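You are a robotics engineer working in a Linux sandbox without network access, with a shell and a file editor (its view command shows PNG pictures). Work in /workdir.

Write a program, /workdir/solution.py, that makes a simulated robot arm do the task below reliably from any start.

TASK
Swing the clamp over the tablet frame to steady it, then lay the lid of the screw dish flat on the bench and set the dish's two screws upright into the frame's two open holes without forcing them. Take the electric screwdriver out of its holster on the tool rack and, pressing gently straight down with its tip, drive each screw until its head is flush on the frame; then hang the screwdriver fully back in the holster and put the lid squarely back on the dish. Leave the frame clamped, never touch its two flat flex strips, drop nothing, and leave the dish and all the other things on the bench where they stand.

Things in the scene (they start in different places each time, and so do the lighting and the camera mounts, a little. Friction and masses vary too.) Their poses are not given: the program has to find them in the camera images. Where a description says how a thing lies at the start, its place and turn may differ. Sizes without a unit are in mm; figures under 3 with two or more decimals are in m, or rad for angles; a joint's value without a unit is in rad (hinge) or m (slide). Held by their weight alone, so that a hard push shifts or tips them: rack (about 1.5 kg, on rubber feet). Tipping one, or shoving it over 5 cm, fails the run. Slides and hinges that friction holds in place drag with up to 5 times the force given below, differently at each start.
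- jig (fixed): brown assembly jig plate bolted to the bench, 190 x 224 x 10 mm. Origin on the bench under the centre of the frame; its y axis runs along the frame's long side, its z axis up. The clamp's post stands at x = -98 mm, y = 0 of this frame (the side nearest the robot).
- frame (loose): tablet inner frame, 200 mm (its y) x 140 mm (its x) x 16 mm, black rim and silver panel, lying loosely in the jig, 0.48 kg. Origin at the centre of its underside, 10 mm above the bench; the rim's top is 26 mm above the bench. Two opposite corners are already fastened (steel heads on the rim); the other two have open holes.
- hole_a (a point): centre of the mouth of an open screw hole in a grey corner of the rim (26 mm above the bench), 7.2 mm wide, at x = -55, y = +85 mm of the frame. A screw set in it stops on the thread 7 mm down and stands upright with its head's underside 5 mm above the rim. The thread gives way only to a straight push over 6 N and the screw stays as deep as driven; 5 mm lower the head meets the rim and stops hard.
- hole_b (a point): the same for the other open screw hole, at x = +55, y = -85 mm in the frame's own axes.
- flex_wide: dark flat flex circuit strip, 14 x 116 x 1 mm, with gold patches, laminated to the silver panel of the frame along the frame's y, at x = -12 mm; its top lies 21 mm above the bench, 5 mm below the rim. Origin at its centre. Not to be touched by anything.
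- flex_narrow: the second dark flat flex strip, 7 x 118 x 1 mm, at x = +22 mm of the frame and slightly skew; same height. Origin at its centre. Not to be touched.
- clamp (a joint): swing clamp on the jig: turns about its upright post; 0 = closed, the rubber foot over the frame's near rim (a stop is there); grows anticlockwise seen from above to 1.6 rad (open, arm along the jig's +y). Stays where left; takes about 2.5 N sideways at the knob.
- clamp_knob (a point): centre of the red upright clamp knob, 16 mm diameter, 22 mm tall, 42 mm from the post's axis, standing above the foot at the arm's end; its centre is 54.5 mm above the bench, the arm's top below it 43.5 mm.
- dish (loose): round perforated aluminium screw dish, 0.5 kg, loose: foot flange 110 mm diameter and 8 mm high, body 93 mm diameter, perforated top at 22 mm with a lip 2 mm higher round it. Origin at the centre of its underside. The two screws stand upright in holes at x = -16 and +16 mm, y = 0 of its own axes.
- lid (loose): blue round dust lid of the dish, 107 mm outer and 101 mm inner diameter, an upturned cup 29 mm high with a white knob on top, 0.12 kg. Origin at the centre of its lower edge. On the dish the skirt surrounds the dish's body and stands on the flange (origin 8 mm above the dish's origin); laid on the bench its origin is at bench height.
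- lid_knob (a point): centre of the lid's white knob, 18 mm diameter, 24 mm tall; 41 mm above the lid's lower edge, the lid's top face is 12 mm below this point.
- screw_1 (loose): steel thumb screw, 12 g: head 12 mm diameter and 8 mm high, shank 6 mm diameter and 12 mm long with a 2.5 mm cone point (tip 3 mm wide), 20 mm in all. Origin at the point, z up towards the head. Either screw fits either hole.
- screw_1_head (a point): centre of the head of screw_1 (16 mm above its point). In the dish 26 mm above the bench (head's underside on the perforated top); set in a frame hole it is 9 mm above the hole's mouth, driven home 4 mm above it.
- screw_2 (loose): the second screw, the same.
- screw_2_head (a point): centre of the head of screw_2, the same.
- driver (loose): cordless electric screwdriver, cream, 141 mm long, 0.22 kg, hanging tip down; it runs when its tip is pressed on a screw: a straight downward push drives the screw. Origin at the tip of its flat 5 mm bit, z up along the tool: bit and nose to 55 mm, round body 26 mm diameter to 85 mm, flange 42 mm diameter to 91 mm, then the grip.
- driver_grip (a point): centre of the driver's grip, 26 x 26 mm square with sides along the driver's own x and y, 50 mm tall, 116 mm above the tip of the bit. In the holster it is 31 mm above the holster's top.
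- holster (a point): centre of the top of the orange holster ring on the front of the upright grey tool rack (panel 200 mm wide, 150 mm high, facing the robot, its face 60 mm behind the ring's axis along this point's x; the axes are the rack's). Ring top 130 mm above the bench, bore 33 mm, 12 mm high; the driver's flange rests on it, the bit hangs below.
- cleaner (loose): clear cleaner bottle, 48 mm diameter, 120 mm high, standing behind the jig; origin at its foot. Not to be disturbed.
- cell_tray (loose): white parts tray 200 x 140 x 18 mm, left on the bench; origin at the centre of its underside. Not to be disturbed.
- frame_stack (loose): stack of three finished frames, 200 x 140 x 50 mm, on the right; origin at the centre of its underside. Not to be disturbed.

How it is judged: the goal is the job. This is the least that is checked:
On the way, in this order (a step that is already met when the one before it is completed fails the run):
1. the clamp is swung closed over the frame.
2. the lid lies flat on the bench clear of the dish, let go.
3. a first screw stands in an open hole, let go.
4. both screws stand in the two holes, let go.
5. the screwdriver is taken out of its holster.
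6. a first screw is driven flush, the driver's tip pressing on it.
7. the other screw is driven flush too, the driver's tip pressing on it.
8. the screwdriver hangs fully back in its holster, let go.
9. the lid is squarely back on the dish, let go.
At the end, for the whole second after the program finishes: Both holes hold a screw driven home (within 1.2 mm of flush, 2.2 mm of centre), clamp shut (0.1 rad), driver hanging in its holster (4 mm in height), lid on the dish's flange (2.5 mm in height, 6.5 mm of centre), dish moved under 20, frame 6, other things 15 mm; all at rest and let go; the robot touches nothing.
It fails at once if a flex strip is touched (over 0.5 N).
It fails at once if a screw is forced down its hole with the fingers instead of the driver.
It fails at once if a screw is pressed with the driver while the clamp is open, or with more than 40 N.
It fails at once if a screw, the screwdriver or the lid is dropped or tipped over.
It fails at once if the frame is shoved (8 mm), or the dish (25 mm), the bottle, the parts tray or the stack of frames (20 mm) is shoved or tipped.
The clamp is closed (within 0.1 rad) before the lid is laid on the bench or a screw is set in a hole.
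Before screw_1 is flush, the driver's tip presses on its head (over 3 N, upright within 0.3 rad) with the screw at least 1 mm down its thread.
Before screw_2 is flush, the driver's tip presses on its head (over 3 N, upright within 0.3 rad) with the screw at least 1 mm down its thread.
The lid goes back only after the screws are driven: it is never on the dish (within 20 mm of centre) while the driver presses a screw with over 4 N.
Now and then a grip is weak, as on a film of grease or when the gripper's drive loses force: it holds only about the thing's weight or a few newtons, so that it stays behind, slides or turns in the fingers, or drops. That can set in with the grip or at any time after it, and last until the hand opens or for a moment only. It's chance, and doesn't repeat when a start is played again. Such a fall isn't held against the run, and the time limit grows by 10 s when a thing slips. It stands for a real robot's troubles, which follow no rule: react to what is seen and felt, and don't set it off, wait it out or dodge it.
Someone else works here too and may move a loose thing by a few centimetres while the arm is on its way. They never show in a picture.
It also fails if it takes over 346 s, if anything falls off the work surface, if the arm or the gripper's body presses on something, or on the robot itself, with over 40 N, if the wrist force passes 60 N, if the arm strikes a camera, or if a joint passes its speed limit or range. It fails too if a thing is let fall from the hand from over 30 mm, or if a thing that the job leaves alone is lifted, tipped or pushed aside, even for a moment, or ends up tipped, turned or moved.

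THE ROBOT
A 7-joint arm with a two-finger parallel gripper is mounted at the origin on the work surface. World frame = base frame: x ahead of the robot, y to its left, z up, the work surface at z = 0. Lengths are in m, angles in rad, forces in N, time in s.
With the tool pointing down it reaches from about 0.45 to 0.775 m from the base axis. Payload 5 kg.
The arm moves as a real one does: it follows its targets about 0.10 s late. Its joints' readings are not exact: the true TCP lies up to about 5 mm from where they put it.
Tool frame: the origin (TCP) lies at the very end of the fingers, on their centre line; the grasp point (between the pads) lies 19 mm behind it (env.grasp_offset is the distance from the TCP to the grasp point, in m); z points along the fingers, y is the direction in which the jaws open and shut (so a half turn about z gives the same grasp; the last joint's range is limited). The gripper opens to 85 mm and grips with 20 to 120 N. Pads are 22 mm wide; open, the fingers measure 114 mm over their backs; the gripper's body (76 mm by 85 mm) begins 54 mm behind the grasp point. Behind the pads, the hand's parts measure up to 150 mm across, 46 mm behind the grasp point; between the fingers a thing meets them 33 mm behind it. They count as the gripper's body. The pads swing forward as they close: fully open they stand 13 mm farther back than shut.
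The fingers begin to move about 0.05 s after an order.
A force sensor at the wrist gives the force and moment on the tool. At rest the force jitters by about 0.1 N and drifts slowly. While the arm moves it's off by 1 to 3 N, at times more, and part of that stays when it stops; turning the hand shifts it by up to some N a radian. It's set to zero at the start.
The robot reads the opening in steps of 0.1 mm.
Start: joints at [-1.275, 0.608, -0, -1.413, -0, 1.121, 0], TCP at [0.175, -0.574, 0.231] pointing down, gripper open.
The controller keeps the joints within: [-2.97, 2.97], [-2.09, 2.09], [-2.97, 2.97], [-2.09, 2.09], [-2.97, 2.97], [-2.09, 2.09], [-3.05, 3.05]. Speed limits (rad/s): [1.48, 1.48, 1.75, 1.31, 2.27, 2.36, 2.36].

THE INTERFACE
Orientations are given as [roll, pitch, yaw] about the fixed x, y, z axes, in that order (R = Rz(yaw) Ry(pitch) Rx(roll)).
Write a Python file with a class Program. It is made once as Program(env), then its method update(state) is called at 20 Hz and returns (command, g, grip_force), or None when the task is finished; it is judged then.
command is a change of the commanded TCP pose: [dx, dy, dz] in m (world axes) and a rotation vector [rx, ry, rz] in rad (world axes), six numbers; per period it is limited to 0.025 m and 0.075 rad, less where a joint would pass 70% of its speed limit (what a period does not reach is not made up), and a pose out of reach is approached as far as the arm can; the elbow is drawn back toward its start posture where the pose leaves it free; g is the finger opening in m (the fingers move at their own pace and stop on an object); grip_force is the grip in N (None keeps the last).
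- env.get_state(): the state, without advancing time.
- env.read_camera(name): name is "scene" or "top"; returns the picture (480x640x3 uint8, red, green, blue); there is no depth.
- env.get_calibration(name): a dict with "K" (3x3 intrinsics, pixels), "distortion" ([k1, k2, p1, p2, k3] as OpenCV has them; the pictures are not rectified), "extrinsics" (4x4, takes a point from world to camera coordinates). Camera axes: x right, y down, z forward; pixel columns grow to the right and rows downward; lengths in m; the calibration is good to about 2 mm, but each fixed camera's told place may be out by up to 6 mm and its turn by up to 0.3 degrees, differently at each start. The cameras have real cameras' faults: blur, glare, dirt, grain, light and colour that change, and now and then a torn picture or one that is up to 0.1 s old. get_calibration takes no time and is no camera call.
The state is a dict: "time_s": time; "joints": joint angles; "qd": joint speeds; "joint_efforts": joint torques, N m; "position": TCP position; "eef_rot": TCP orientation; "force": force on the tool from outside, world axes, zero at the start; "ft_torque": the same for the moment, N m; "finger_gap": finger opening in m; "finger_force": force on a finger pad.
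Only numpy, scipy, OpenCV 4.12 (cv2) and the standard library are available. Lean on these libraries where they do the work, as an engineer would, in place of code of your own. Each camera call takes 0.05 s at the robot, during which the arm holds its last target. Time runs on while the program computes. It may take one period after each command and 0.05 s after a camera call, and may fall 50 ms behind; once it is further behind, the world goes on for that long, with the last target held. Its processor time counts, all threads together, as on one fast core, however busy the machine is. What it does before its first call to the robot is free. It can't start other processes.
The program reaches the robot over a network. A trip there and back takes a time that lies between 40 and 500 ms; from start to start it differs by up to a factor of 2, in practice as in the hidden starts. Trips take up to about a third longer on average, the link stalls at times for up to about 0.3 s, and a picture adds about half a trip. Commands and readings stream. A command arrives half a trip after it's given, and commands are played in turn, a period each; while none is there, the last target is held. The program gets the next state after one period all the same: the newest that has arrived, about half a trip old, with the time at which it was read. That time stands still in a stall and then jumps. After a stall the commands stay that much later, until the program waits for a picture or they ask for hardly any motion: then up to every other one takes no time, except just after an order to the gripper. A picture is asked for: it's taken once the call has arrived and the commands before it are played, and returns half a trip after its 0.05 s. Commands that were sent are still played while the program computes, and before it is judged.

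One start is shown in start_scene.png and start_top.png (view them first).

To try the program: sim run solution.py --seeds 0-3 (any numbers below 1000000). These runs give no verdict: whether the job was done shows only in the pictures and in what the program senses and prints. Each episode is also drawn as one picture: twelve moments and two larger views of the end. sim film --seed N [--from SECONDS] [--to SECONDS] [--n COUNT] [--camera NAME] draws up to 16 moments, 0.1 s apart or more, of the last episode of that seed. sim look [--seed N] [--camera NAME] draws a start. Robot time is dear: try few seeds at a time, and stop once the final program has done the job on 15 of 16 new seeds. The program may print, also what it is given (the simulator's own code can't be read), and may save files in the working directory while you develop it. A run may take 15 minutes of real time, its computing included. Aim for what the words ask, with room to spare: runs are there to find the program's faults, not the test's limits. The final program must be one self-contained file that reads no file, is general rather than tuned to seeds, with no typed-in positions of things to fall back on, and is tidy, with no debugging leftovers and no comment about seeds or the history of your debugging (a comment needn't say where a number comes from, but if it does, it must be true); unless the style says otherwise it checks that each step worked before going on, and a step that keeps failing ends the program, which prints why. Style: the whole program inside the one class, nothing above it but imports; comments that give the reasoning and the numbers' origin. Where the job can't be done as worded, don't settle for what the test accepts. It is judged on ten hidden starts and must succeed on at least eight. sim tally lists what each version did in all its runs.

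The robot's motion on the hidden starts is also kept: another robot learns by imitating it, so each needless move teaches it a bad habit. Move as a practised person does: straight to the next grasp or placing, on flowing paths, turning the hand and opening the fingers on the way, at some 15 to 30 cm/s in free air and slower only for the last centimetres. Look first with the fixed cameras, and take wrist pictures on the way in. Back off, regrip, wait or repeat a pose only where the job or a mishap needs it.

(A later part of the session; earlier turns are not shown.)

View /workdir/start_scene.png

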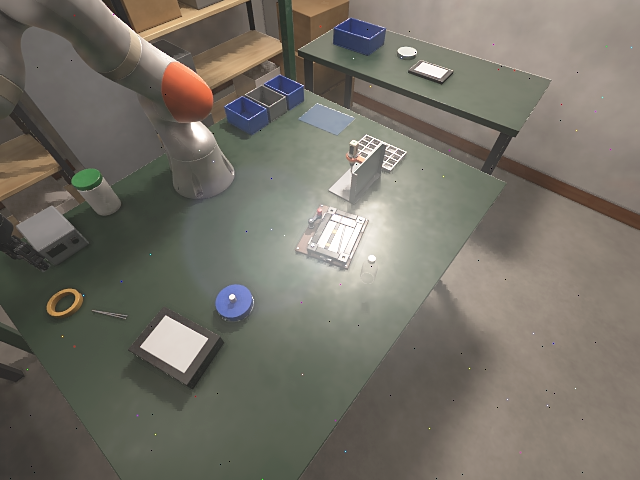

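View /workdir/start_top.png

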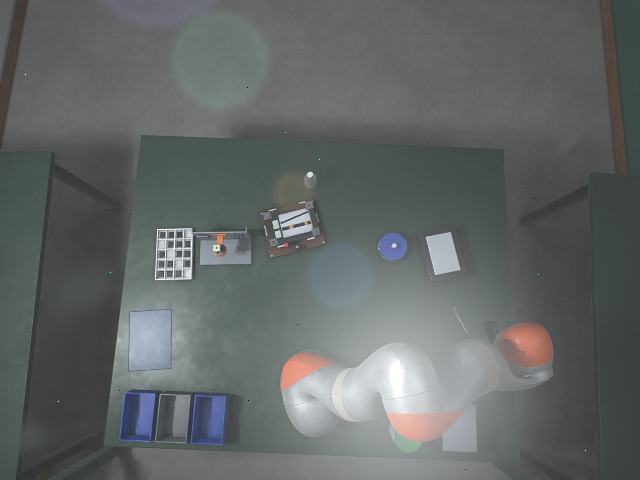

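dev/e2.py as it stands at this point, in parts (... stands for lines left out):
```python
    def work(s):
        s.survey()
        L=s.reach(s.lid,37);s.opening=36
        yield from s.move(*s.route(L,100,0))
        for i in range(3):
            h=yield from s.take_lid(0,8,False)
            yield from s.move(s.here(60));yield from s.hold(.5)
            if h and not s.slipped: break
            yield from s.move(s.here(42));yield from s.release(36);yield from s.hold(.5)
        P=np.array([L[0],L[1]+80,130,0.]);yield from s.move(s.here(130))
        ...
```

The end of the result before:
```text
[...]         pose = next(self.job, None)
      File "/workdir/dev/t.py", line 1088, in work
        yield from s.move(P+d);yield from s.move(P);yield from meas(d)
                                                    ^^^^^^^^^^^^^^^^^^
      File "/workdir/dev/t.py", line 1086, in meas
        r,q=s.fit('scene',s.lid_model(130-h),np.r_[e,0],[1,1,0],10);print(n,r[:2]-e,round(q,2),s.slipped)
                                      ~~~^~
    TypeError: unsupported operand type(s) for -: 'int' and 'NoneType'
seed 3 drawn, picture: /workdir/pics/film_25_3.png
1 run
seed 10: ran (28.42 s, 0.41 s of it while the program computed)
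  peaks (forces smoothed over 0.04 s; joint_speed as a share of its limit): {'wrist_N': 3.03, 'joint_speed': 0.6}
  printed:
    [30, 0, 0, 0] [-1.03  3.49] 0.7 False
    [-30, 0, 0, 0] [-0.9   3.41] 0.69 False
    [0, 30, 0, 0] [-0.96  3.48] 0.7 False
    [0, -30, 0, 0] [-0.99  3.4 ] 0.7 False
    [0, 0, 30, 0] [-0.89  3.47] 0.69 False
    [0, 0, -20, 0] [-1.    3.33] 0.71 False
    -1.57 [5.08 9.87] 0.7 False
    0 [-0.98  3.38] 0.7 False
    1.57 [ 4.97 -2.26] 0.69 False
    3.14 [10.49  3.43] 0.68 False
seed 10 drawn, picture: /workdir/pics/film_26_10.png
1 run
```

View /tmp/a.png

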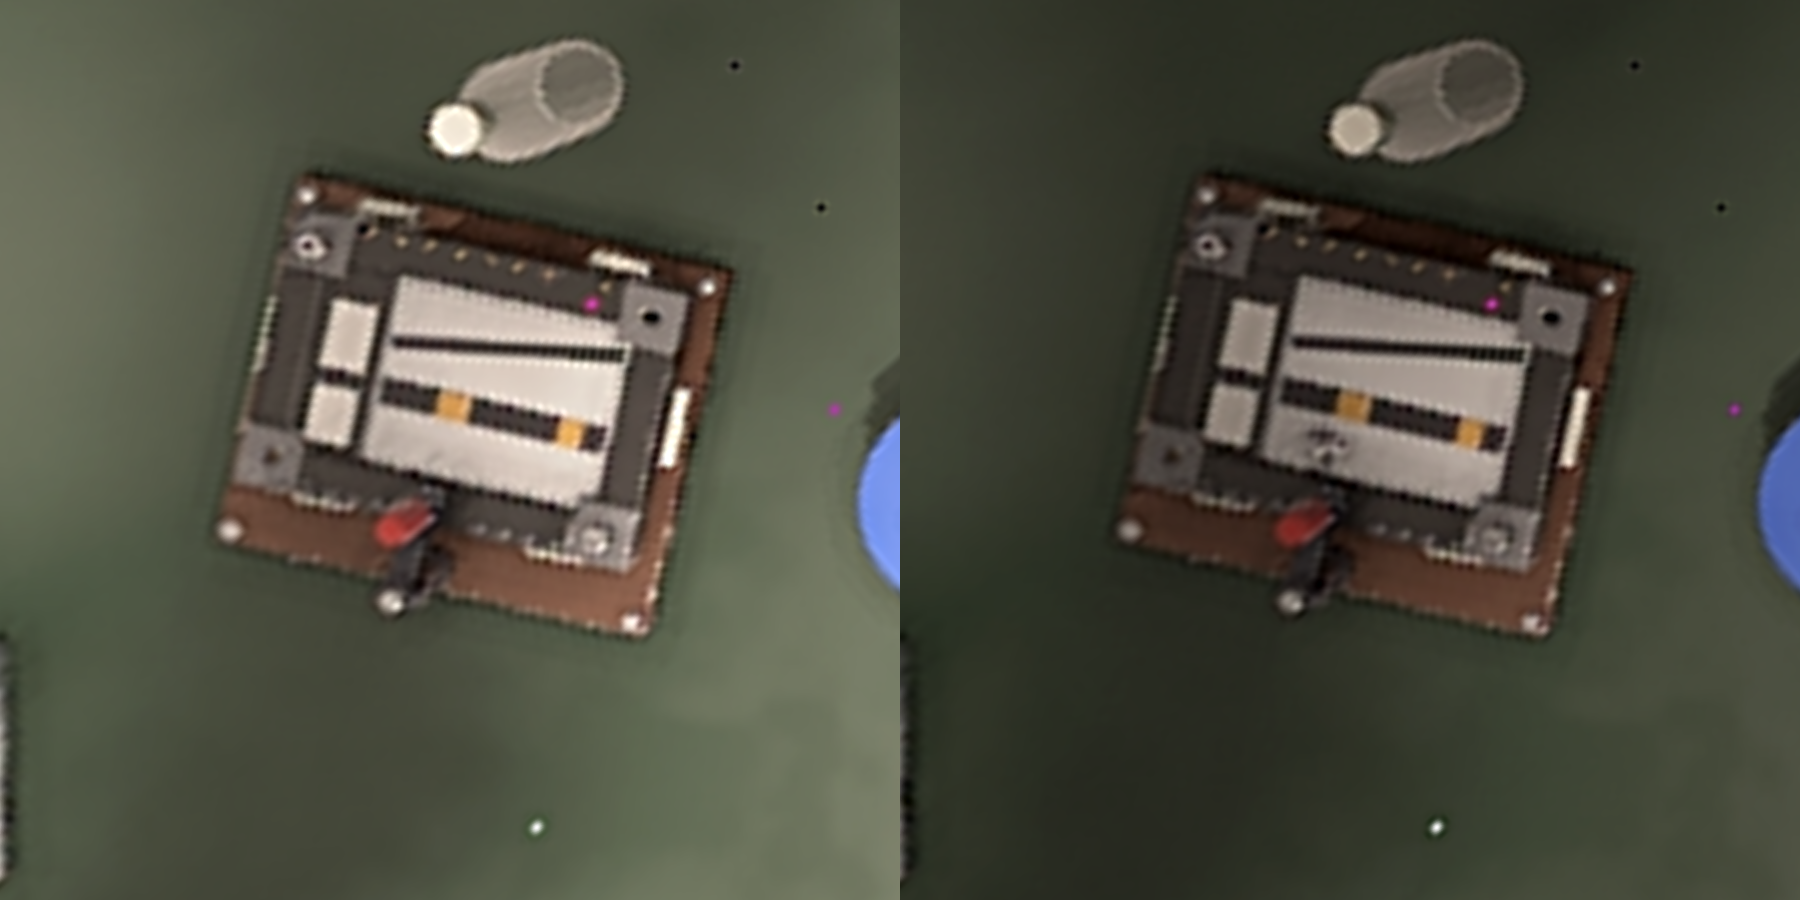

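```bash
cd /workdir/dev; python3 lg.py 3 5 12 3; cat > reg.py <<'E'
from off import *
import io,contextlib
np.set_printoptions(precision=2)
for s in sys.argv[1:]:
  d=pickle.load(open(f'../data/r{s}.pkl','rb'));P=d['pics'];L=d['log']
  p=Program(Env(dict(cal=d['cal'],st=L[0][0],img={n:[q[4] for q in P[:4] if q[0]==n] for n in('top','scene')})));p.survey()
  jy,ang=np.mean(list(p.jig.values()),0)[2:];A=[];b=[]
  ends=[i for i in range(1,len(L)) if L[i-1][3].endswith('push/feel') and not L[i][3].endswith('push/feel')]
  for i,sw in zip(ends,(ang,0)):
    st=L[i][0];n=p.heading(jy+sw+np.pi/2);A.append(n);b.append(st['position'][:2]@n*1000+14+.13*st['finger_force']-n@p.reach(p.on_jig(p.POST+42*p.heading(sw)),58))
  dc=np.linalg.solve(A,b)
  ml=[l[1] for l in L if 'lay_lid_aside/move_lid' in l[3] or 'lay_lid_aside/lower_lid' in l[3]];pk,ld=ml[0],ml[-1]
  e0=pk[:2]-p.reach(p.lid,37);outs=[]
  for n,i,t,o,im,_,w in P[5:-1]:
    p.opening=o;p.pictures[n]=np.float32(im);p.hidden[n]=p.arm_outline(n,t)
    r,q=p.fit(n,p.lid_model(0),np.r_[p.expect(n,ld[:2]-dc,29),0],[1,1,0],10);outs.append(np.r_[ld[:2]-p.reach({n:r},29),q])
  e1=np.median(outs,0)[:2];j,x1,x0=[p.heading(a) for a in(ld[3]+np.pi/2,ld[3],pk[3])]
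  dl=np.linalg.solve([j,x1-x0],[j@e1,x1@e1-x0@e0])
  print(s,'ang',[round(v[3],3) for v in p.jig.values()],'clamp',dc,'lid',dl,'diff',dl-dc,'at',(ld[:2]+pk[:2])/2-L[ends[1]][1][:2],'first view',outs[0]-np.r_[e1,0])
E
python3 reg.py 0 1 5 6 7 8 9 10 11
```

```text
5.12  467.8  331.1  212.0 -0.00 |e   3.23 -56.83  29.59 |F   -0.2    0.3   -0.4 |M     45    -13     -4 |36.0 36.0 0.0 move
5.28  469.0  334.6  182.4 0.00 |e  11.16 -31.73  55.20 |F   -0.7    1.0   -0.1 |M     59     -4     -6 |36.0 36.0 0.0 move
5.43  469.0  334.6  142.2 0.00 |e  16.26 -15.85  79.95 |F   -0.6    1.3    1.7 |M     47     -4     -5 |36.0 36.0 0.0 move
5.58  469.0  334.6  113.8 0.00 |e  17.78 -11.43  79.39 |F   -0.8    0.2    0.6 |M     12      7      2 |36.0 36.0 0.0 move
5.73  469.0  334.6  100.9 0.00 |e  17.80 -11.30  53.86 |F   -1.7    0.0   -0.4 |M     -6      8     -6 |36.0 36.0 0.0 move
5.88  469.0  334.6   96.8 0.00 |e  17.58 -11.39  29.10 |F   -2.2    1.1   -2.2 |M     -5     10     -7 |36.0 36.0 0.0 take_lid/move
6.03  469.0  334.6   80.1 0.00 |e  17.51 -11.44  32.22 |F   -1.6    0.2   -1.4 |M     -4     16     -7 |36.0 36.0 0.0 take_lid/move
6.18  469.0  334.6   60.8 0.00 |e  17.73 -11.30  45.79 |F   -0.9   -0.3    1.1 |M     -3      6      1 |36.0 36.0 0.0 take_lid/move
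6.33  469.0  334.6   51.7 0.00 |e  17.80 -11.26  38.85 |F   -1.6    0.4   -0.9 |M      8     14     -1 |36.0 36.0 0.0 take_lid/move
6.47  469.0  334.6   43.2 0.00 |e  17.59 -11.38  30.01 |F   -1.4   -0.4   -1.3 |M    -10     18     -5 |36.0 36.0 0.0 take_lid/move
6.63  469.0  334.6   40.0 0.00 |e  17.64 -11.37  22.34 |F   -0.7    0.9   -0.1 |M     -1      6     -3 |0.0 36.0 0.0 take_lid/grasp
6.78  469.0  334.6   40.0 0.00 |e  17.64 -11.38  13.89 |F   -0.8    0.0   -1.2 |M     -2      4      2 |0.0 36.0 0.0 take_lid/grasp
6.92  469.0  334.6   40.0 0.00 |e  17.59 -11.40  10.42 |F   -1.5    0.1   -0.9 |M     -1     17     -3 |0.0 26.4 0.0 take_lid/grasp
7.08  469.0  334.6   40.0 0.00 |e  17.65 -11.38  10.18 |F   -1.6   -0.1   -0.5 |M     -6     20     -2 |0.0 2.7 0.0 take_lid/grasp
7.23  469.0  334.6   47.4 0.00 |e  17.67 -11.37   2.83 |F   -1.6   -0.2   -0.4 |M     -7     23     -6 |0.0 0.0 0.0 move
7.32  469.0  334.6   59.2 0.00 |e  17.67 -11.36  -8.99 |F   -1.6   -0.1   -0.5 |M     -8     18     -9 |0.0 0.0 0.0 move
7.53  469.0  334.6   60.0 0.00 |e  17.68 -11.36  -3.78 |F   -0.4   -0.3   -1.5 |M    -12      2     -3 |0.0 0.0 0.0 hold
7.68  469.0  334.6   60.0 0.00 |e  17.72 -11.36   6.34 |F   -1.6   -0.1    0.8 |M     -6      9     -5 |0.0 0.0 0.0 hold
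7.83  469.0  334.6   60.0 0.00 |e  17.76 -11.33   9.98 |F   -1.4   -0.1   -0.4 |M     -1     18     -2 |0.0 0.0 0.0 hold
7.98  469.0  334.6   59.2 0.00 |e  17.69 -11.35  10.94 |F   -1.4   -0.0   -0.8 |M     -2     14     -1 |0.0 0.0 0.0 move
8.13  469.0  334.6   48.6 0.00 |e  17.67 -11.37  21.56 |F   -1.3   -0.1   -0.7 |M     -6     14     -5 |0.0 0.0 0.0 move
8.28  469.0  334.6   42.0 0.00 |e  17.70 -11.34  27.82 |F   -1.3    0.2    0.3 |M     -4     13     -6 |0.0 0.0 0.0 move
8.43  469.0  334.6   42.0 0.00 |e  17.80 -11.28  20.79 |F   -1.1   -0.5    0.2 |M     -7     15      0 |36.0 0.0 0.0 release/hold
8.57  469.0  334.6   42.0 0.00 |e  17.57 -11.42  11.93 |F   -0.7    0.1   -1.6 |M     -1     15      1 |36.0 0.0 0.0 hold
8.73  469.0  334.6   42.0 0.00 |e  17.63 -11.38  10.23 |F   -1.3    0.2   -0.6 |M     -1      9      5 |36.0 19.5 0.0 hold
8.88  469.0  334.6   42.0 0.00 |e  17.66 -11.35  10.18 |F   -1.3    0.2   -0.6 |M     -2     13      0 |36.0 36.0 0.0 hold
9.03  469.0  334.6   42.0 0.00 |e  17.67 -11.37  10.19 |F   -1.2    0.4   -0.7 |M      7     14      5 |36.0 36.0 0.0 hold
9.18  469.0  334.6   49.8 0.00 |e  17.67 -11.36   2.42 |F   -1.3    0.3   -0.5 |M     -4      8     -2 |36.0 36.0 0.0 take_lid/move
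9.33  469.0  334.6   68.9 0.00 |e  17.66 -11.38 -16.71 |F   -1.3    0.2   -0.9 |M     -3     16      4 |36.0 36.0 0.0 take_lid/move
9.48  469.0  334.6   76.2 0.00 |e  17.54 -11.45 -19.47 |F   -1.3   -0.6   -1.5 |M      0     15     -2 |36.0 36.0 0.0 take_lid/move
9.63  469.0  334.6   67.7 0.00 |e  17.67 -11.37   5.44 |F   -1.6    0.2    0.6 |M     -0     15     -1 |36.0 36.0 0.0 take_lid/move
9.78  469.0  334.6   55.3 0.00 |e  17.84 -11.26  29.47 |F   -1.4    0.1    1.1 |M     -6      9     -4 |36.0 36.0 0.0 take_lid/move
9.93  469.0  334.6   46.4 0.00 |e  17.87 -11.23  34.94 |F   -1.7   -0.5    1.5 |M     -7      5     -4 |36.0 36.0 0.0 take_lid/move
10.08  469.0  334.6   40.0 0.00 |e  17.66 -11.38  28.84 |F   -1.1    0.4   -1.4 |M     -6     16     -2 |36.0 36.0 0.0 take_lid/move
10.22  469.0  334.6   40.0 0.00 |e  17.67 -11.36  19.93 |F   -1.1   -0.5   -0.4 |M    -10     10     -1 |0.0 36.0 0.0 take_lid/grasp
10.38  469.0  334.6   40.0 0.00 |e  17.61 -11.41  11.73 |F   -1.6    0.2   -1.6 |M     -5     27     -7 |0.0 36.0 0.0 take_lid/grasp
10.53  469.0  334.6   40.0 0.00 |e  17.64 -11.40  10.23 |F   -1.7    0.1   -0.6 |M     -1     23      1 |0.0 16.5 0.0 take_lid/grasp
10.68  469.0  334.6   43.3 0.00 |e  17.66 -11.37   6.91 |F   -1.7    0.1   -0.6 |M      1     15     -6 |0.0 0.0 0.0 move
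10.83  469.0  334.6   56.7 0.00 |e  17.68 -11.37  -6.55 |F   -1.7    0.2   -0.5 |M     -6     22     -3 |0.0 0.0 0.0 move
10.97  469.0  334.6   60.0 0.00 |e  17.59 -11.42  -8.44 |F   -1.3    0.1   -1.8 |M      5     19     -3 |0.0 0.0 0.0 hold
11.13  469.0  334.6   60.0 0.00 |e  17.66 -11.38   2.70 |F   -1.0    0.1   -0.2 |M     -4     12     -8 |0.0 0.0 0.0 hold
11.28  469.0  334.6   60.0 0.00 |e  17.79 -11.30   9.62 |F   -1.5   -0.2   -0.5 |M     -4     16    -10 |0.0 0.0 0.0 hold
11.43  469.0  334.6   60.0 0.00 |e  17.69 -11.35  10.17 |F   -1.4   -0.1   -0.9 |M    -11     17     -4 |0.0 0.0 0.0 hold
11.57  469.0  334.6   53.4 0.00 |e  17.67 -11.36  16.81 |F   -1.6   -0.1   -1.0 |M     -6     20     -1 |0.0 0.0 0.0 move
11.73  469.0  334.6   42.8 0.00 |e  17.69 -11.35  27.41 |F   -1.4   -0.0   -0.8 |M      2     16     -6 |0.0 0.0 0.0 move
11.88  469.0  334.6   42.0 0.00 |e  17.79 -11.29  24.31 |F   -0.5    0.1    0.7 |M     -2     14     -3 |36.0 0.0 0.0 release/hold
0 ang [np.float64(1.46), np.float64(1.466)] clamp [0.6  3.26] lid [2.05 5.67] diff [1.45 2.41] at [  94.29 -175.82] first view [-0.04  0.    0.92]
1 ang [np.float64(0.995), np.float64(1.0)] clamp [-3.14  0.35] lid [-4.62 -1.48] diff [-1.48 -1.83] at [-146.86  367.5 ] first view [0.   0.01 0.91]
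5 ang [np.float64(1.491), np.float64(1.505)] clamp [-2.36  5.7 ] lid [-1.62  7.19] diff [0.74 1.49] at [ 131.2  -186.55] first view [-0.12  0.09  0.92]
6 ang [np.float64(1.078), np.float64(1.075)] clamp [-1.1   4.52] lid [-1.29  4.91] diff [-0.19  0.39] at [  86.6  -275.55] first view [ 0.01 -0.08  0.94]
7 ang [np.float64(1.218), np.float64(1.219)] clamp [0.44 3.06] lid [-0.96  1.63] diff [-1.4  -1.43] at [131.03 323.98] first view [0.02 0.05 0.96]
8 ang [np.float64(1.252), np.float64(1.223)] clamp [-5.75  6.47] lid [-1.77  4.33] diff [ 3.99 -2.14] at [-166.81 -304.28] first view [ 0.12 -0.43  0.87]
9 ang [np.float64(1.192)] clamp [-4.07  0.51] lid [-5.13  0.9 ] diff [-1.05  0.39] at [-19.14 332.78] first view [-0.04  0.    0.87]
10 ang [np.float64(1.452), np.float64(1.515)] clamp [-3.67 -1.08] lid [-5.72 -1.9 ] diff [-2.05 -0.82] at [ 98.49 249.18] first view [-0.04  0.02  0.94]
11 ang [np.float64(1.315), np.float64(1.303)] clamp [4.27 6.88] lid [4.81 8.09] diff [0.54 1.21] at [  -1.42 -325.3 ] first view [0.11 0.16 0.95]
```

```bash
cd /workdir/dev; python3 - <<'E'
from ed import *
# ---------------- head
rep(H,"        self.job = self.work()",'''        self.bottle, self.first_pictures = {}, {}
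        self.lid_base = 8.0             # height of the lid's edge; None after a fall
        self.screws = [-16, 16]         # those still in the dish, along its x (from the task)
        self.dish_turn, self.dish_read = None, False
        self.seats = {}                 # {hole: the arm's x and y of the screw in it}
        self.driver_out, self.driver_askew = False, False
        self.job = self.work()''')
rep(H,"self.pictures, self.hidden, self.plans = {}, {}, {}","self.pictures, self.hidden, self.plans, self.looked_from = {}, {}, {}, None")
rep(H,'''a weak one loses 40 % or more.
        if self.firm_grip and self.pad_force < 0.8 * self.firm_grip:''','''weak ones were seen to lose 30 % or more.
        self.weak = self.firm_grip is not None and self.pad_force < 0.85 * self.firm_grip
        if self.weak:''')
rep(H,'''        self.yaw = state["eef_rot"][2]\n''','')
rep(H,"[3.0] * 3 + [0.0025] * 3","[3.5] * 3 + [0.003] * 3")
rep(H,"about half the task's bounds: 3 mm and 0.14 degrees","just over half the task's bounds: 3.5 mm and 0.17 degrees")
rep(H,"TRIES = 4","TRIES = 5")
# ---------------- motion
fn(M,'route','''
    def tall_things(self):
        """Rows of x, y, radius and height: the rack's panel, the holster, the bottle."""
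        place, yaw = self.holster_pose()
        things = [(*self.on(np.r_[place, yaw], (70, y)), 15, 150) for y in range(-90, 91, 20)]
        things.append((*place, 24, 130 if self.driver_out else 186))
        if self.bottle:
            things.append((*self.reach(self.bottle, 120), 24, 120))
        return np.array(things)

    def cruise(self, place, hanging=0.0, radius=25.0):
        """Hand height for going to a place with something of this radius hanging this far below
        the fingertips: 15 mm over all that is on the way, and always over the clamp's knob (65.5),
        or over the bottle's height (120) if that was not found."""
        things = self.tall_things()
        line = np.linspace(self.target[:2], place, 60)
        room = np.linalg.norm(line[:, None] - things[:, :2], axis=2).min(0) - things[:, 2]
        under_load = things[room < radius + 20, 3].max(initial=65.5 if self.bottle else 120)
        under_hand = things[room < 90, 3].max(initial=0)     # 75 wide each way from 45 up
        return max(under_load + hanging, under_hand - 45) + 15

    def route(self, place, height, yaw, cruise):
        """Stops up, across and down to a pose, bowed out where a straight line would come nearer
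        to the base than the arm reaches (450)."""
        cruise = max(cruise, height, self.target[2])
        stops = [self.here(cruise)] if cruise > self.target[2] + 1 else []
        line = np.linspace((*self.target[:2], cruise, self.target[3]), (*place, cruise, yaw), 21)
        radii = np.linalg.norm(line[:, :2], axis=1)
        if radii.min() < min(450, radii[0], radii[-1]) - 5:
            stretch = 465 / radii.min()
            stops.append(line[radii.argmin()] * [stretch, stretch, 1, 1])
        stops.append(line[-1])
        return stops + ([(*place, height, yaw)] if cruise > height + 1 else [])

    def clear_yaw(self, places, wanted, choices=None):
        """The yaw nearest to the wanted one at which the hand (86 by 150) stays 12 mm clear of
        the tall things, or as clear as it can. Places are (x, y, extra turn there)."""
        things = self.tall_things()

        def cost(yaw):
            room = 12
            for *place, extra in places:
                outside = np.maximum(abs((things[:, :2] - place) @ self.turn(yaw + extra)) - [43, 75], 0)
                room = min(room, (np.linalg.norm(outside, axis=1) - things[:, 2]).min())
            return abs(yaw - wanted) - room

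        return min(wanted + np.linspace(-1.5, 1.5, 31) if choices is None else choices, key=cost)

    def settle(self):
        """Wait for the arm, and take over its reading if the controller has dropped some motion."""
        yield from self.hold(self.lag + 0.5)
        if np.linalg.norm(self.tip - self.target[:3]) > 1.5 and self.pad_force == 0:
            self.target = np.r_[self.tip, self.target[3]]
''')
rep(M,'''            rise = [self.here(cruise)] if cruise > self.target[2] + 1 else []
            yield from self.carry(*rise, over(goal, cruise), over(goal, goal[2] + slide), over(goal, goal[2] + 1.5, 60))
''','''            stops = self.route(goal[:2], min(goal[2] + slide, cruise), goal[3], cruise)
            yield from self.carry(*stops, over(goal, goal[2] + 1.5, 60))
''')
rep(M,'''                goal = back
            if np.linalg.norm(self.target[:2] - goal[:2]) > 1:
                yield from self.carry(over(goal, cruise), wary=False)
''','''                goal = back
            if np.linalg.norm(self.target[:2] - goal[:2]) < 30:
                cruise = self.target[2]
            yield from self.carry(over(goal, cruise), wary=False)
''')
rep(M,"if self.pad_force < 0.8 * self.firm_grip:       # still weak: it","if self.weak:       # then it")
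rep(M,'''        while waited < self.lag + 1.0:
''','''        while waited < self.lag + 1.0 and self.holding():
''')
rep(M,'''    def holding(self):
        return self.gap > 4     # the thinnest thing gripped is a screw's head, 12 mm
''','''    def holding(self):
        """False once the fingers have closed on air (the thinnest thing gripped is 12 mm)."""
        return self.gap > 4
''')
rep(M,"0.85 * force and","0.88 * force and")
# ---------------- vision
rep(V,"        self.plans = {}\n","        self.pictures, self.plans, self.looked_from = {}, {}, self.target\n")
rep(V,"self.head_shape = solid((disc(0, 0, 12), 0, 8, (215, 215, 220)))","self.bottle_shape = solid((disc(0, 0, 48), 0, 95, (125, 150, 135)), (disc(0, 0, 23), 120, 120, white))")
rep(V,"    def dish_model(",'''    def bottle_model(self, cam, pose):
        return [(self.bottle_shape, *pose[:2], 0, 0)]

    def dish_model(''')
rep(V,"yaws=(0.0,), cams=CAMERAS)","yaws=(0.0,))")
rep(V,"height, tint) for cam in cams}","height, tint)\n                    for cam in self.pictures}")
# ---------------- job
rep(J,'''            print(f"{step.__name__}: {trouble}")
''','''            print(f"{step.__name__}: {trouble}")
''')
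rep(J,'''        jig_yaw, angle = np.mean(list(self.jig.values()), 0)[2:]
''','''        jig_yaw, angle = np.mean(list(self.jig.values()), 0)[2:]
        angle_doubt = 0.012 + np.ptp([pose[3] for pose in self.jig.values()]) / 2
''')
rep(J,'''self.route(start[:2], 78, start[3]), (*start, 70))
        if not (yield from push(angle, 26, 5.0, lambda: 0.3, 0.5)):
            yield from self.move(self.here(150))
            return "the knob is not where it was seen"
''','''self.route(start[:2], 78, start[3], self.cruise(start[:2])), (*start, 70), blend=70)
        if not (yield from push(angle, 26, 5.0, lambda: 0.3, 42 * angle_doubt)):
            return (yield from self.look_at_clamp("the knob is not where it was seen"))
''')
rep(J,'''np.linspace(angle, 0.4, 5)[1:]]''','''np.linspace(angle, min(angle, 0.4), 5)[1:]]''')
rep(J,'''        return None if shut else "the clamp's stop was not felt where it should be"
''','''        return None if shut else (yield from self.look_at_clamp("its stop was not felt where it should be"))

    def look_at_clamp(self, trouble):
        """After an unexpected touch, see how far the clamp has swung."""
        yield from self.stand_aside(self.reach(self.on_jig(self.POST), 58))
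        for cam, pose in self.jig.items():
            pose[3] = self.clamp_angle(cam, pose)
            self.jig[cam] = self.fit(cam, self.jig_model, pose, [0, 0, 0, 0.03])[0]
        return None if np.mean([pose[3] for pose in self.jig.values()]) < 0.04 else trouble
''')
fn(J,'take_lid','''
    def take_lid(self, yaw, measure):
        """Grip the lid's knob; returns the fingertips' height over the lid's edge, or None. If
        asked to measure, the fingertips first come to rest on the lid's top (29 over its edge),
        which gives the arm's error in height for the rest of the job."""
        height = self.lid_base + 29
        place = self.reach(self.lid, height)
        top = self.level(place, height)
        self.opening = 36.0
        yield from self.move((*place, top + 45, yaw), (*place, top + 22, yaw),
                             (*place, top + (12 if self.lid_askew() else 2.5), yaw, 60))
        if measure:
            if not (yield from self.feel(self.DOWN, 22, 0.9, lambda: self.pad_force > 0.3)):
                return None
            # At this opening the fingertips stand 1 mm back, on the arc that gives 13 at 85.
            top = self.tip[2] + 1.0 + 0.05 * self.pad_force
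            if not self.lid_askew():
                self.learn(self.arm_error(np.r_[place, top])[2], top - height, 0.2)
            yield from self.move(self.here(top + 2))
        if not (yield from self.grasp(18, 25.0)):
            yield from self.release(36.0)
            return None
        self.slipped = self.lid_askew()     # either way it is not known how it hangs
        return self.target[2] - top + 29

    def lid_askew(self):
        return self.lid_base not in (0, 8)      # neither on the bench nor on the dish's flange
''')
fn(J,'move_lid','''
    def move_lid(self, place, yaw, base, hanging):
        """Carry the gripped lid until its edge rests at height `base` at a place, and let go;
        returns what went wrong, or nothing."""
        start, goal = self.target, (*place, self.level(place, base) + hanging, yaw)
        high = yield from self.set_down(goal, self.cruise(place, hanging, 54), 22,
                                        back=None if self.lid_askew() else start)
        yield from self.release(36.0)
        if np.linalg.norm(self.target[:2] - start[:2]) < 30:
            return "the lid slipped as it was lifted"
        self.lid = {cam: self.expect(cam, self.target[:2], base + 29) for cam in self.CAMERAS}
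        if high is None or high > 2:
            self.lid_base = None
            return "the lid slipped on the way or did not come to rest at the right height"
        self.lid_base = base
        return None
''')
fn(J,'lay_lid_aside','''
    def lay_lid_aside(self):
        yield from self.go_to_lid()
        if self.lid_base == 0:
            return None
        before, spot = self.lid, self.free_spot()
        place = self.reach(before, 37)
        yaw = self.target[3]
        if self.lid_askew():        # it leans on the dish: open the jaws across the slope
            yaw = self.nearest_yaw(np.arctan2(*(place - self.reach(self.dish, 22))[::-1]))
        quarter = -np.pi / 2 if yaw > np.arctan2(spot[1], spot[0]) else np.pi / 2
        yaw = self.clear_yaw([(*place, 0), (*spot, quarter)], yaw)
        hanging = yield from self.take_lid(yaw, measure=True)
        if hanging is None:
            return "the lid's knob was not gripped firmly"
        picked = self.target
        trouble = yield from self.move_lid(spot, yaw + quarter, 0, hanging)
        if trouble or not self.screws:
            return trouble
        laid = self.target
        yield from self.approach([self.dish_patch(), self.lid_patch()], self.jig_yaw(), 26.0)
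        if not (yield from self.find(self.refind_lid, spot)):
            raise self.GaveUp("the lid is not to be seen where it was laid")
        self.learn_from_lid(before, picked, laid)
        return None
''')
rep(J,"def learn_from_lid(self, picked","def learn_from_lid(self, on_dish, picked")
rep(J,"= self.sighting(self.dish, 37), ","= self.sighting(on_dish, 37), ")
fn(J,'set_screw','''
    def take_screw(self, yaw):
        """Grip the next screw's head, as near to this yaw as may be; returns what went wrong."""
        yield from self.approach([self.dish_patch()], yaw, 26.0)
        yield from self.find_screws()
        place = self.reach(self.dish, 22) + self.screws[0] * self.heading(self.dish_turn)
        line = self.nearest_yaw(self.dish_turn, yaw)
        grip = self.level(place, 10 + self.POINT)       # in the dish the point is 10 over the bench
        if self.dish_read:
            # Turned 0.7 rad from the screws' line, a pad still clears the other head by 7 mm.
            yaw = self.clear_yaw([(*place, 0)], yaw, line + np.linspace(-0.7, 0.7, 29) if self.screws[1:] else None)
            yield from self.move((*place, grip + 45, yaw), (*place, grip + 18, yaw), (*place, grip, yaw, 50))
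        else:
            # The line is only roughly known: open wide across it, so that the jaws take up
            # the error, and feel the way down past the head.
            self.opening = 40.0
            yield from self.move((*place, grip + 45, line), (*place, grip + 22, line), (*place, grip + 7, line, 50))
            if (yield from self.feel(self.DOWN, 7, 0.8, lambda: self.pad_force > 0.3)):
                self.dish_turn += np.pi / 3
                return "a finger came down on a screw"
        # The least force: at the very tips more splays the pads, which squeezes a greasy head out.
        if (yield from self.grasp(12, 20.0)):
            return None
        if not self.dish_read and not self.holding():
            self.dish_turn += np.pi / 3
        yield from self.release(26.0)
        return "the screw was not gripped firmly"

    def set_screw(self, hole):
        seat = self.reach(self.on_jig(hole), 26)
        yaw = self.clear_yaw([(*seat, 0)], self.jig_yaw())
        mouth = self.level(seat, 26 + self.POINT)
        trouble = yield from self.take_screw(yaw)
        if trouble:
            return trouble
        start, cruise = self.target, self.cruise(seat, self.POINT)
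        if not (yield from self.carry(self.here(start[2] + 14, 80), *self.route(seat, mouth + 16, yaw, cruise),
                                      (*seat, mouth + 1.5, yaw, 45))):
            if self.holding():      # it may have slid down by the 6.5 mm of head that were gripped
                if np.linalg.norm(self.target[:2] - seat) < 10:
                    cruise = 0
                yield from self.carry(*self.route(seat, mouth + 8, yaw, cruise), wary=False)
            elif np.linalg.norm(self.target[:2] - start[:2]) < 60:
                yield from self.release(26.0)
                return "the screw stayed behind"
        if self.holding():
            yield from self.enter_hole(mouth)
        if not self.holding() and not (yield from self.fell_into_hole(seat, mouth)):
            raise self.GaveUp("a screw slipped out on the way, and one lying loose cannot be picked up")
        # What the hand had to correct is as likely the screw's place in the grip as the hole's.
        self.seats[hole] = (self.target[:2] + seat) / 2
        self.screws.pop(0)
        yield from self.release(26.0)
        return None

    def fell_into_hole(self, seat, mouth):
        """A screw lost just over its hole may well stand in it: feel for its head."""
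        yield from self.release(26.0)
        if np.linalg.norm(self.target[:2] - seat) > 10:
            return False
        yield from self.move((*seat, min(self.target[2], mouth + 8), self.target[3], 60))
        if (yield from self.feel(self.DOWN, self.target[2] - mouth + 5.5, 0.8, lambda: self.pad_force > 0.3)):
            return False
        return (yield from self.grasp(12, 20.0))
''')
rep(J,'''            if height < mouth - 4.5:
''','''            if height < mouth - (1.0 if self.slipped else 4.5):      # on the thread
''')
rep(J,'''            side = self.side_force(228)
            print('  contact', height - mouth, self.load, side)
''','''            # The moments are far less noisy than the forces; the lever, 228 mm, was measured.
            side = np.array([-self.load[4], self.load[3]]) / 228
            print('  contact', height - mouth, self.load, side)
''')
fn(J,'side_force','')
fn(J,'holster_pose','')
rep(J,"    def close_clamp(",'''    def jig_yaw(self):
        return self.nearest_yaw(np.mean([pose[2] for pose in self.jig.values()]), 0.0)

    def holster_pose(self):
        return self.reach(self.rack, 130), np.mean([pose[2] for pose in self.rack.values()])

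    def close_clamp(''')
rep(J,"self.nearest_yaw(np.mean([pose[2] for pose in self.jig.values()]), 0.0)","np.mean([pose[2] for pose in self.jig.values()])")
fn(J,'take_driver','''
    def take_driver(self):
        """The jaws open along the rack's panel, square to the grip."""
        place, yaw = self.holster_pose()
        if np.linalg.norm(self.target[:2] - place) > 5:
            yield from self.approach([(place, 24, 150)], yaw, 50.0)
            if not (yield from self.find(self.refind_rack, place)):
                raise self.GaveUp("the rack is no longer to be seen")
            place, yaw = self.holster_pose()
        grip = self.level(place, 45 + self.BIT)     # hanging, its tip is 45 over the bench
        stops = [(*place, 205, yaw), (*place, grip + 20, yaw, 150)] if self.target[2] > 205 else []
        if self.driver_askew:       # it may hang 3.5 mm off along the pads: centre it that way first
            yield from self.move(*stops, (*place, grip + 15, yaw + np.pi / 2, 100), blend=15)
            yield from self.grasp(26, 20.0)
            yield from self.release(50.0)
            stops, self.driver_askew = [(*place, grip + 15, yaw)], False
        yield from self.move(*stops, (*place, grip, yaw, 60), blend=15)
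        if not (yield from self.grasp(26, 80.0)):
            yield from self.release(50.0)
            return "the driver was not gripped firmly"
        self.driver_out = True
        return None
''')
fn(J,'drive_screw','''
    def drive_screw(self, hole):
        if self.slipped:        # a weak grip lets the driver tilt when it is pressed: take it afresh
            yield from self.hang_driver()
            yield from self.insist(self.take_driver)
        seat, yaw = self.seats[hole], self.target[3]
        flush = self.level(seat, 34 + self.BIT)     # the rim at 26 and 8 of head
        stops = self.route(seat, flush + 22, yaw, self.cruise(seat, self.BIT, 30))
        if not (yield from self.carry(*stops, (*seat, flush + 6.5, yaw, 50))):
            return "the driver slipped in the fingers"
        running = []

        def stopped():
            """The thread runs at a steady force (6 N, at most 30); the head then stops hard."""
            if self.tip[2] < met - 1.0:
                running.append(self.load[2])
            near = self.tip[2] < flush + 1.0 or self.tip[2] < met - 4.5
            return self.slipped or self.load[2] > min(33, np.median(running or 6) + (3 if near else 27))

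        found = yield from self.feel(self.DOWN, 9, 1.0)
        met = self.tip[2]
        if not found or not (yield from self.feel(self.DOWN, 7, 0.9, stopped)) or self.slipped:
            self.slipped = self.driver_askew = True
            return "the driver slipped or missed the screw"
        # The tool and the head were measured to give 0.04 mm per newton.
        proud = self.tip[2] + 0.04 * self.load[2] - flush
        print('  driven', np.array([met - flush - 5, met - self.tip[2], proud, np.median(running or 0)]), self.load)
        return None if proud < 0.6 or met - self.tip[2] > 4.8 else f"the screw stops {proud:.1f} mm short of flush"
''')
fn(J,'hang_driver','''
    def hang_driver(self):
        if not self.driver_out:     # it was let go in doubt: only a fresh grip shows that it hangs
            yield from self.insist(self.take_driver)
        place, yaw = self.holster_pose()
        if np.linalg.norm(self.target[:2] - place) > 30:
            cruise = self.cruise(place, self.BIT + 30 * self.slipped, 30)
            if (yield from self.carry(*self.route(place, cruise, yaw, cruise), wary=False)):
                self.look(["scene"])
                self.refind_rack()
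                place, yaw = self.holster_pose()
            elif np.linalg.norm(self.target[:2] - place) > 60:
                raise self.GaveUp("the driver slipped out on the way, and cannot be picked up lying down")
        high = yield from self.set_down((*place, self.level(place, 45 + self.BIT), yaw), self.target[2], 48)
        print('  hung', high, self.load)
        yield from self.release(50.0)
        self.driver_out = False
        return None if high is not None and high < 2 else "the driver did not come to rest at the holster's height"
''')
fn(J,'cover_dish','''
    def cover_dish(self):
        yield from self.go_to_lid()
        if self.lid_askew():
            yield from self.insist(self.lay_lid_aside)
            return "the lid lay askew and had to be laid flat first"
        if self.lid_base == 0:
            if not (yield from self.find(self.refind_dish, self.reach(self.dish, 22))):
                raise self.GaveUp("the dish is no longer to be seen")
            place = self.reach(self.dish, 22)
            yaw = self.clear_yaw([(*self.reach(self.lid, 29), 0), (*place, 0)], self.target[3])
            hanging = yield from self.take_lid(yaw, measure=False)
            if hanging is None:
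                return "the lid's knob was not gripped firmly"
            # Only with its skirt round the dish's body can it come to rest at the flange's height.
            trouble = yield from self.move_lid(place, yaw, 8, hanging)
            if trouble:
                return trouble
            yield from self.move(self.here(120))
        return None
''')
rep(J,"        self.seats, self.screws = {}, [-16, 16]\n","")
rep(J,'''        self.learn_pair(self.rack, 120, 1.0)
''','''        self.learn_pair(self.rack, 120, 1.0)
        behind = self.reach(self.jig, 22) + [190, 0]
        seen, score = self.search(self.bottle_model, behind, (90, 240), 30, 120, self.GREY)
        apart = np.linalg.norm(np.subtract(*(self.reach({cam: seen[cam]}, 120) for cam in seen)))
        print('  bottle', score, apart, self.reach(seen, 120) - behind + [190, 0])
        self.bottle = seen if score > 0.55 and apart < 8 else {}
''')
fn(J,'vantage','''
    def lid_patch(self):
        """Centre, half width and height of what must be in view to find the lid."""
        return self.reach(self.lid, 33), 39, 33

    def dish_patch(self):
        return self.reach(self.dish, 22), 39, 22

    def vantage(self, patches, yaw):
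        """The hand pose nearest over the first patch from which the scene camera sees them all."""
        place, _, height = patches[0]
        away = np.arctan2(*(place - self.cams["scene"]["at"][:2])[::-1])
        spots = [place] + [place + distance * self.heading(away + angle)
                           for distance in range(20, 181, 20) for angle in (0, 0.8, -0.8, 1.6, -1.6)]
        hands = [np.r_[spot, max(height + 80, 135) + rise, yaw]
                 for spot in spots for rise in (0, 50) if 430 < np.linalg.norm(spot) < 775]
        # By length of the way there and on; the second part counts more, to look as late as may be.
        hands.sort(key=lambda hand: np.linalg.norm(hand[:3] - self.target[:3])
                   + 2 * np.linalg.norm(hand[:3] - np.r_[place, height]))
        return next((hand for hand in hands if all(self.in_view("scene", hand, *patch) > 0.95 for patch in patches)),
                    hands[0])
''')
fn(J,'approach','''
    def approach(self, patches, yaw, opening):
        """Go to a thing and look at it from as near as possible: it may have been moved."""
        if not (np.array_equal(self.target, self.looked_from) and np.linalg.norm(self.target[:2] - patches[0][0]) < 200):
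            view = self.vantage(patches, yaw)
            yield from self.move(*self.route(view[:2], *view[2:], self.cruise(view[:2])), opening=opening, blend=55)
            self.look(["scene"])
            if np.linalg.norm(1000 * np.array(self.env.get_state()["position"]) - self.target[:3]) > 6:
                yield from self.settle()
        self.opening = opening

    def stand_aside(self, place):
        """Swing just far enough for both cameras to see a place, and look with both."""
        radius, azimuth = np.clip(np.linalg.norm(self.target[:2]), 480, 600), np.arctan2(place[1], place[0])
        hands = [np.r_[radius * self.heading(azimuth + swing), 215, self.target[3]]
                 for swing in np.arange(-0.9, 0.95, 0.1)]
        hands.sort(key=lambda hand: np.linalg.norm(hand[:2] - self.target[:2]))
        hand = next((hand for hand in hands if all(self.in_view(cam, hand, place, 66, 22) == 1 for cam in self.CAMERAS)),
                    hands[-1])
        yield from self.move(*self.route(hand[:2], *hand[2:], 0), blend=55)
        self.look(count=2)

    def come_over(self, place, height, yaw):
        """Stops from where the hand last looked to a pose over a thing: one straight slant if
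        it is near, else across and down."""
        if np.linalg.norm(self.target[:2] - place) < 110 and self.cruise(place) < 136:
            return [(*place, height, yaw)]
        return self.route(place, height, yaw, self.cruise(place))

    def find(self, refind, place):
        """Try the picture just taken; then another (it may have been torn or overexposed);
        then, as glare can blind the scene camera, make way for the top one."""
        if refind():
            return True
        if "top" not in self.pictures:
            self.look(["scene"])
            if refind():
                return True
        yield from self.stand_aside(place)
        return refind()
''')
rep(J,"self.move((*place, top + 45, yaw), ","self.move(*self.come_over(place, top + 45, yaw), ")
rep(J,"self.move((*place, grip + 45, yaw), (*place, grip + 18, yaw), ","self.move(*self.come_over(place, grip + 50, yaw), (*place, grip + 18, yaw),\n                                 ")
rep(J,"self.move((*place, grip + 45, line), (*place, grip + 22, line), ","self.move(*self.come_over(place, grip + 50, line), (*place, grip + 22, line),\n                                 ")
rep(J,"self.cruise(place) < 136:","self.cruise(place) < 100:")
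fn(J,'refind','''
    def refind(self, known, model, half, height, tint, least, yaw=None):
        """Look for a thing within 90 mm of where it was. If glare has taken its colour, it can
        still be recognised by its shape in its old place."""
        place, steps = self.reach(known, height), [1, 1, 0 if yaw is None else 0.01]
        before = {cam: np.r_[self.expect(cam, place, height), yaw or 0] for cam in self.pictures}
        yaws = (0.0,) if yaw is None else yaw + np.array([0, -0.15, 0.15, -0.3, 0.3])
        rough, score = self.search(model, before["scene"][:2], 90, half, height, tint, yaws)
        if score > 0.5 and np.linalg.norm(self.reach(rough, height) - place) > 8:
            found = self.refine(model, rough, steps, least)
        else:
            found = {cam: pose for cam, pose in self.refine(model, before, steps, least).items()
                     if np.linalg.norm(pose[:2] - before[cam][:2]) < 10}
        print('  refind', height, round(score, 2), {c: p[:2] - before[c][:2] for c, p in found.items()})
        return found
''')
fn(J,'refind_lid','''
    def refind_lid(self):
        found = self.refind(self.lid, self.lid_model(self.lid_base), 75, self.lid_base + 29, self.BLUE, 0.55)
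        self.lid = found or self.lid
        return bool(found)

    def go_to_lid(self):
        """Bring the hand near the lid and find out where and how that lies now."""
        place = self.reach(self.lid, 33)
        if self.lid_base is not None:
            patches = [self.lid_patch()] + [self.dish_patch()] * (self.lid_base == 0)
            yield from self.approach(patches, self.target[3], 36.0)
            seen = yield from self.find(self.refind_lid, place)
            moved = np.linalg.norm(self.reach(self.lid, 33) - place) > 6      # its play on the dish is 4
            if seen and not (moved and self.slipped):
                if moved and self.lid_base == 8:
                    self.dish = self.lid
                return
        # It fell. Its height is the one at which the two cameras agree on its place.
        yield from self.stand_aside(place)
        model = self.lid_model(0)
        seen = self.refine(model, self.search(model, place, 210, 75, 33, self.BLUE)[0], [1, 1, 0], 0.4)
        if len(seen) < 2:
            raise self.GaveUp("the lid is no longer to be seen")

        def raised(base):
            return {cam: self.unproject(cam, self.project(cam, np.r_[pose[:2], 29][None]), base + 29)[0]
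                    for cam, pose in seen.items()}

        base = min(range(50), key=lambda base: np.linalg.norm(
            np.subtract(*(self.reach({cam: spot}, base + 29) for cam, spot in raised(base).items()))))
        off_dish = np.linalg.norm(self.reach(raised(base), base + 29) - self.reach(self.dish, 22))
        self.lid_base = 0 if base < 3 and off_dish > 115 else 8 if base < 11 and off_dish < 6 else base + 0.5
        self.lid = raised(self.lid_base)
        print('  fallen lid', base, off_dish)
''')
fn(J,'refind_rack','''
    def refind_rack(self):
        """Unless it has really moved, the first, unobstructed views of the rack stay in use."""
        place, yaw = self.holster_pose()
        found = self.refind(self.rack, self.rack_model(not self.driver_out), 66, 130, self.ORANGE, 0.3, yaw)
        if found and np.linalg.norm(self.reach(found, 130) - place) > 6:
            self.rack = found
        return bool(found)

    def refind_dish(self):
        """By its outline, which is good to about 1 mm, and better by its perforations if they show."""
        found = self.refind(self.dish, self.dish_model, 69, 22, self.GREY, 0.55)
        if found and np.linalg.norm(self.reach(found, 22) - self.reach(self.dish, 22)) > 1.8:
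            self.dish, self.dish_read = found, False
        for cam, pose in found.items():
            grid, strength, heads = self.read_perforations(cam, pose[:2])
            print('  dish', cam, grid - pose, strength, heads)
            # Noise alone gives a strength of about 1 each way, and bare places a disturbance of 1.
            if strength.min() < 2 or strength.sum() < 5.5:
                continue
            self.dish = {cam: grid}
            # Evidence for each quarter turn; the screw at -16 is taken first.
            evidence = np.log(heads + 1) + (np.log(np.roll(heads, 2) + 1) if self.screws[1:] else 0)
            quarter = evidence.argmax()
            if evidence[quarter] > evidence[[quarter - 1, quarter - 3]].max() + 0.7:
                self.dish_turn, self.dish_read = grid[2] + quarter * np.pi / 2, True
        return bool(found)
''')
fn(J,'find_screws','''
    def find_screws(self):
        """Find the line on which the screws stand. Where glare hides the perforations from both
        cameras, go by the two opposite spots that stand out most in all the pictures taken."""
        angles = np.linspace(0, 2 * np.pi, 120, endpoint=False)
        spots = np.zeros(len(angles))

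        def read():
            if not self.refind_dish():
                return False
            for cam, picture in self.pictures.items():
                pixels, _ = self.dish_pixels(cam, self.expect(cam, self.reach(self.dish, 22), 22), 32)
                points = self.unproject(cam, pixels, 25) - self.expect(cam, self.reach(self.dish, 22), 25)
                grey = picture[pixels[:, 1], pixels[:, 0]].mean(1)
                odd = abs(grey - np.median(grey)) / (grey.std() + 1)
                apart = np.linalg.norm(points[:, :, None] - 16 * self.heading(angles), axis=1)
                spots[:] += (odd - odd.mean()) @ np.exp(-(apart / 7) ** 2)
            return self.dish_read or (self.dish_turn is not None and not self.screws[1:])

        if not (yield from self.find(read, self.reach(self.dish, 22))):
            if not spots.any():
                raise self.GaveUp("the dish is no longer to be seen")
            if self.dish_turn is None:
                self.dish_turn = angles[np.sqrt(spots - spots.min()).reshape(2, -1).sum(0).argmax()]
        print('  line', self.dish_turn % np.pi, self.dish_read, angles[np.sqrt(spots - spots.min()).reshape(2, -1).sum(0).argmax()])

    def dish_pixels(self, cam, centre, radius):
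        """The pixels that show the dish's top within a radius, and where on it they lie."""
        middle = self.project(cam, np.r_[centre, 22]).astype(int)
        pixels = np.clip(np.mgrid[-22:23, -22:23].reshape(2, -1).T + middle, 0, [639, 479])
        points = self.unproject(cam, pixels, 22) - centre
        inside = np.linalg.norm(points, axis=1) < radius
        return pixels[inside], points[inside]
''')
s=open(J).read();a=s.index("        middle = self.project",s.index("def read_perforations"));b=s.index("        grey = self.pictures[cam][pixels")
open(J,'w').write(s[:a]+"        pixels, points = self.dish_pixels(cam, centre, 38)\n"+s[b:])
rep(J,"return self.dish_read or (self.dish_turn is not None and not self.screws[1:])","return self.dish_read or (self.dish_turn is not None and not was_read)")
rep(J,"        spots = np.zeros(len(angles))\n","        spots, was_read = np.zeros(len(angles)), self.dish_read\n")
rep(J,"        # The noises are","        self.dish = self.lid\n        # The noises are")
s=open('wrap.py').read()
s+='''    def work(s):
        yield from super().work()
        s.look()
    def settle(s):
        print('  SETTLE',1000*s.env.get_state()['position']-s.target[:3]);yield from super().settle()
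    def stand_aside(s,p):
        print('  ASIDE');yield from super().stand_aside(p)
'''
open('wrap.py','w').write(s)
E
sh mk.sh; cat > off2.py <<'E'
from off import *
for i in range(12):
    d=load(i);p=Program(Env(d));p.survey();s=p.free_spot();y=p.jig_yaw()
    b=p.tall_things()[-1,:2];print(i,[round(p.clear_yaw([(*p.reach(p.on_jig(h),26),0)],y)-y,2) for h in p.HOLES],np.linalg.norm([b-p.reach(p.on_jig(p.HOLES[1]),26),b-p.reach(p.lid,30),b-s],axis=1),s)
E
python3 - <<'E'
from ed import *
rep(J,'''        views = [(cam''','''        for x, y, size, _ in self.tall_things()[-1:]:       # the bottle: room for the hand at any yaw
            cost += 5 * np.maximum(size + 100 - np.linalg.norm(cells + dish - [x, y], axis=2), 0)
        # Where the bench glares in the scene camera, the lid would too.
        pixels = self.plan_pixels("scene", self.expect("scene", dish, 29), half, 29)
        shine = cv2.blur(cv2.remap(self.first_pictures["scene"], pixels, None, cv2.INTER_LINEAR).min(2), (31, 31))
        cost += 100 * np.clip(shine / np.median(shine) - 1.2, 0, 1)
        views = [(cam''')
E
sh mk.sh; OPENBLAS_NUM_THREADS=1 python3 off2.py
```

```text
  bottle 0.71499205 21.49887208394012 [260.202 127.951]
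0 [np.float64(0.0), np.float64(0.0)] [339.786 473.272 476.035] [ 640.504 -298.671]
  bottle 0.8983827 3.9009985507529734 [181.435  90.341]
1 [np.float64(0.0), np.float64(0.0)] [247.76  498.888 466.509] [439.964 227.671]
  bottle 0.9196365 1.5734236527043193 [155.407 -38.241]
2 [np.float64(0.0), np.float64(0.0)] [ 98.83  189.473 309.085] [ 487.794 -231.779]
  bottle 0.8989803 4.226790802974484 [ 178.304 -133.442]
3 [np.float64(0.0), np.float64(0.0)] [145.086 454.528 374.079] [627.801 334.85 ]
  bottle 0.9049355 5.847669223536442 [206.332  84.756]
4 [np.float64(0.0), np.float64(0.0)] [220.949 384.414 259.832] [ 660.304 -243.05 ]
  bottle 0.674435 17.513635748407683 [267.602 -83.989]
5 [np.float64(0.0), np.float64(0.0)] [378.279 502.854 590.835] [ 417.877 -253.38 ]
  bottle 0.92200017 3.9501692663782477 [187.186  -1.859]
6 [np.float64(0.0), np.float64(0.0)] [116.047 269.633 420.693] [ 601.   -305.21]
  bottle 0.9284552 3.8684392433552417 [173.187  64.446]
7 [np.float64(0.0), np.float64(0.0)] [186.788 227.746 302.424] [676.518 298.196]
  bottle 0.8628362 5.415417159254246 [151.446  78.756]
8 [np.float64(0.0), np.float64(0.0)] [190.677 476.112 419.669] [ 405.748 -197.695]
  bottle 0.73728526 4.365932202166866 [152.963 -80.812]
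9 [np.float64(0.0), np.float64(0.0)] [ 84.626 499.888 611.588] [313.869 323.87 ]
  bottle 0.8179966 5.961995385219942 [192.849 -81.118]
10 [np.float64(0.0), np.float64(0.0)] [133.487 333.172 369.64 ] [494.581 240.189]
  bottle 0.8903527 8.484119347431015 [143.341 -45.854]
11 [np.float64(0.0), np.float64(0.0)] [507.332 765.624 677.14 ] [ 679.325 -264.883]
```

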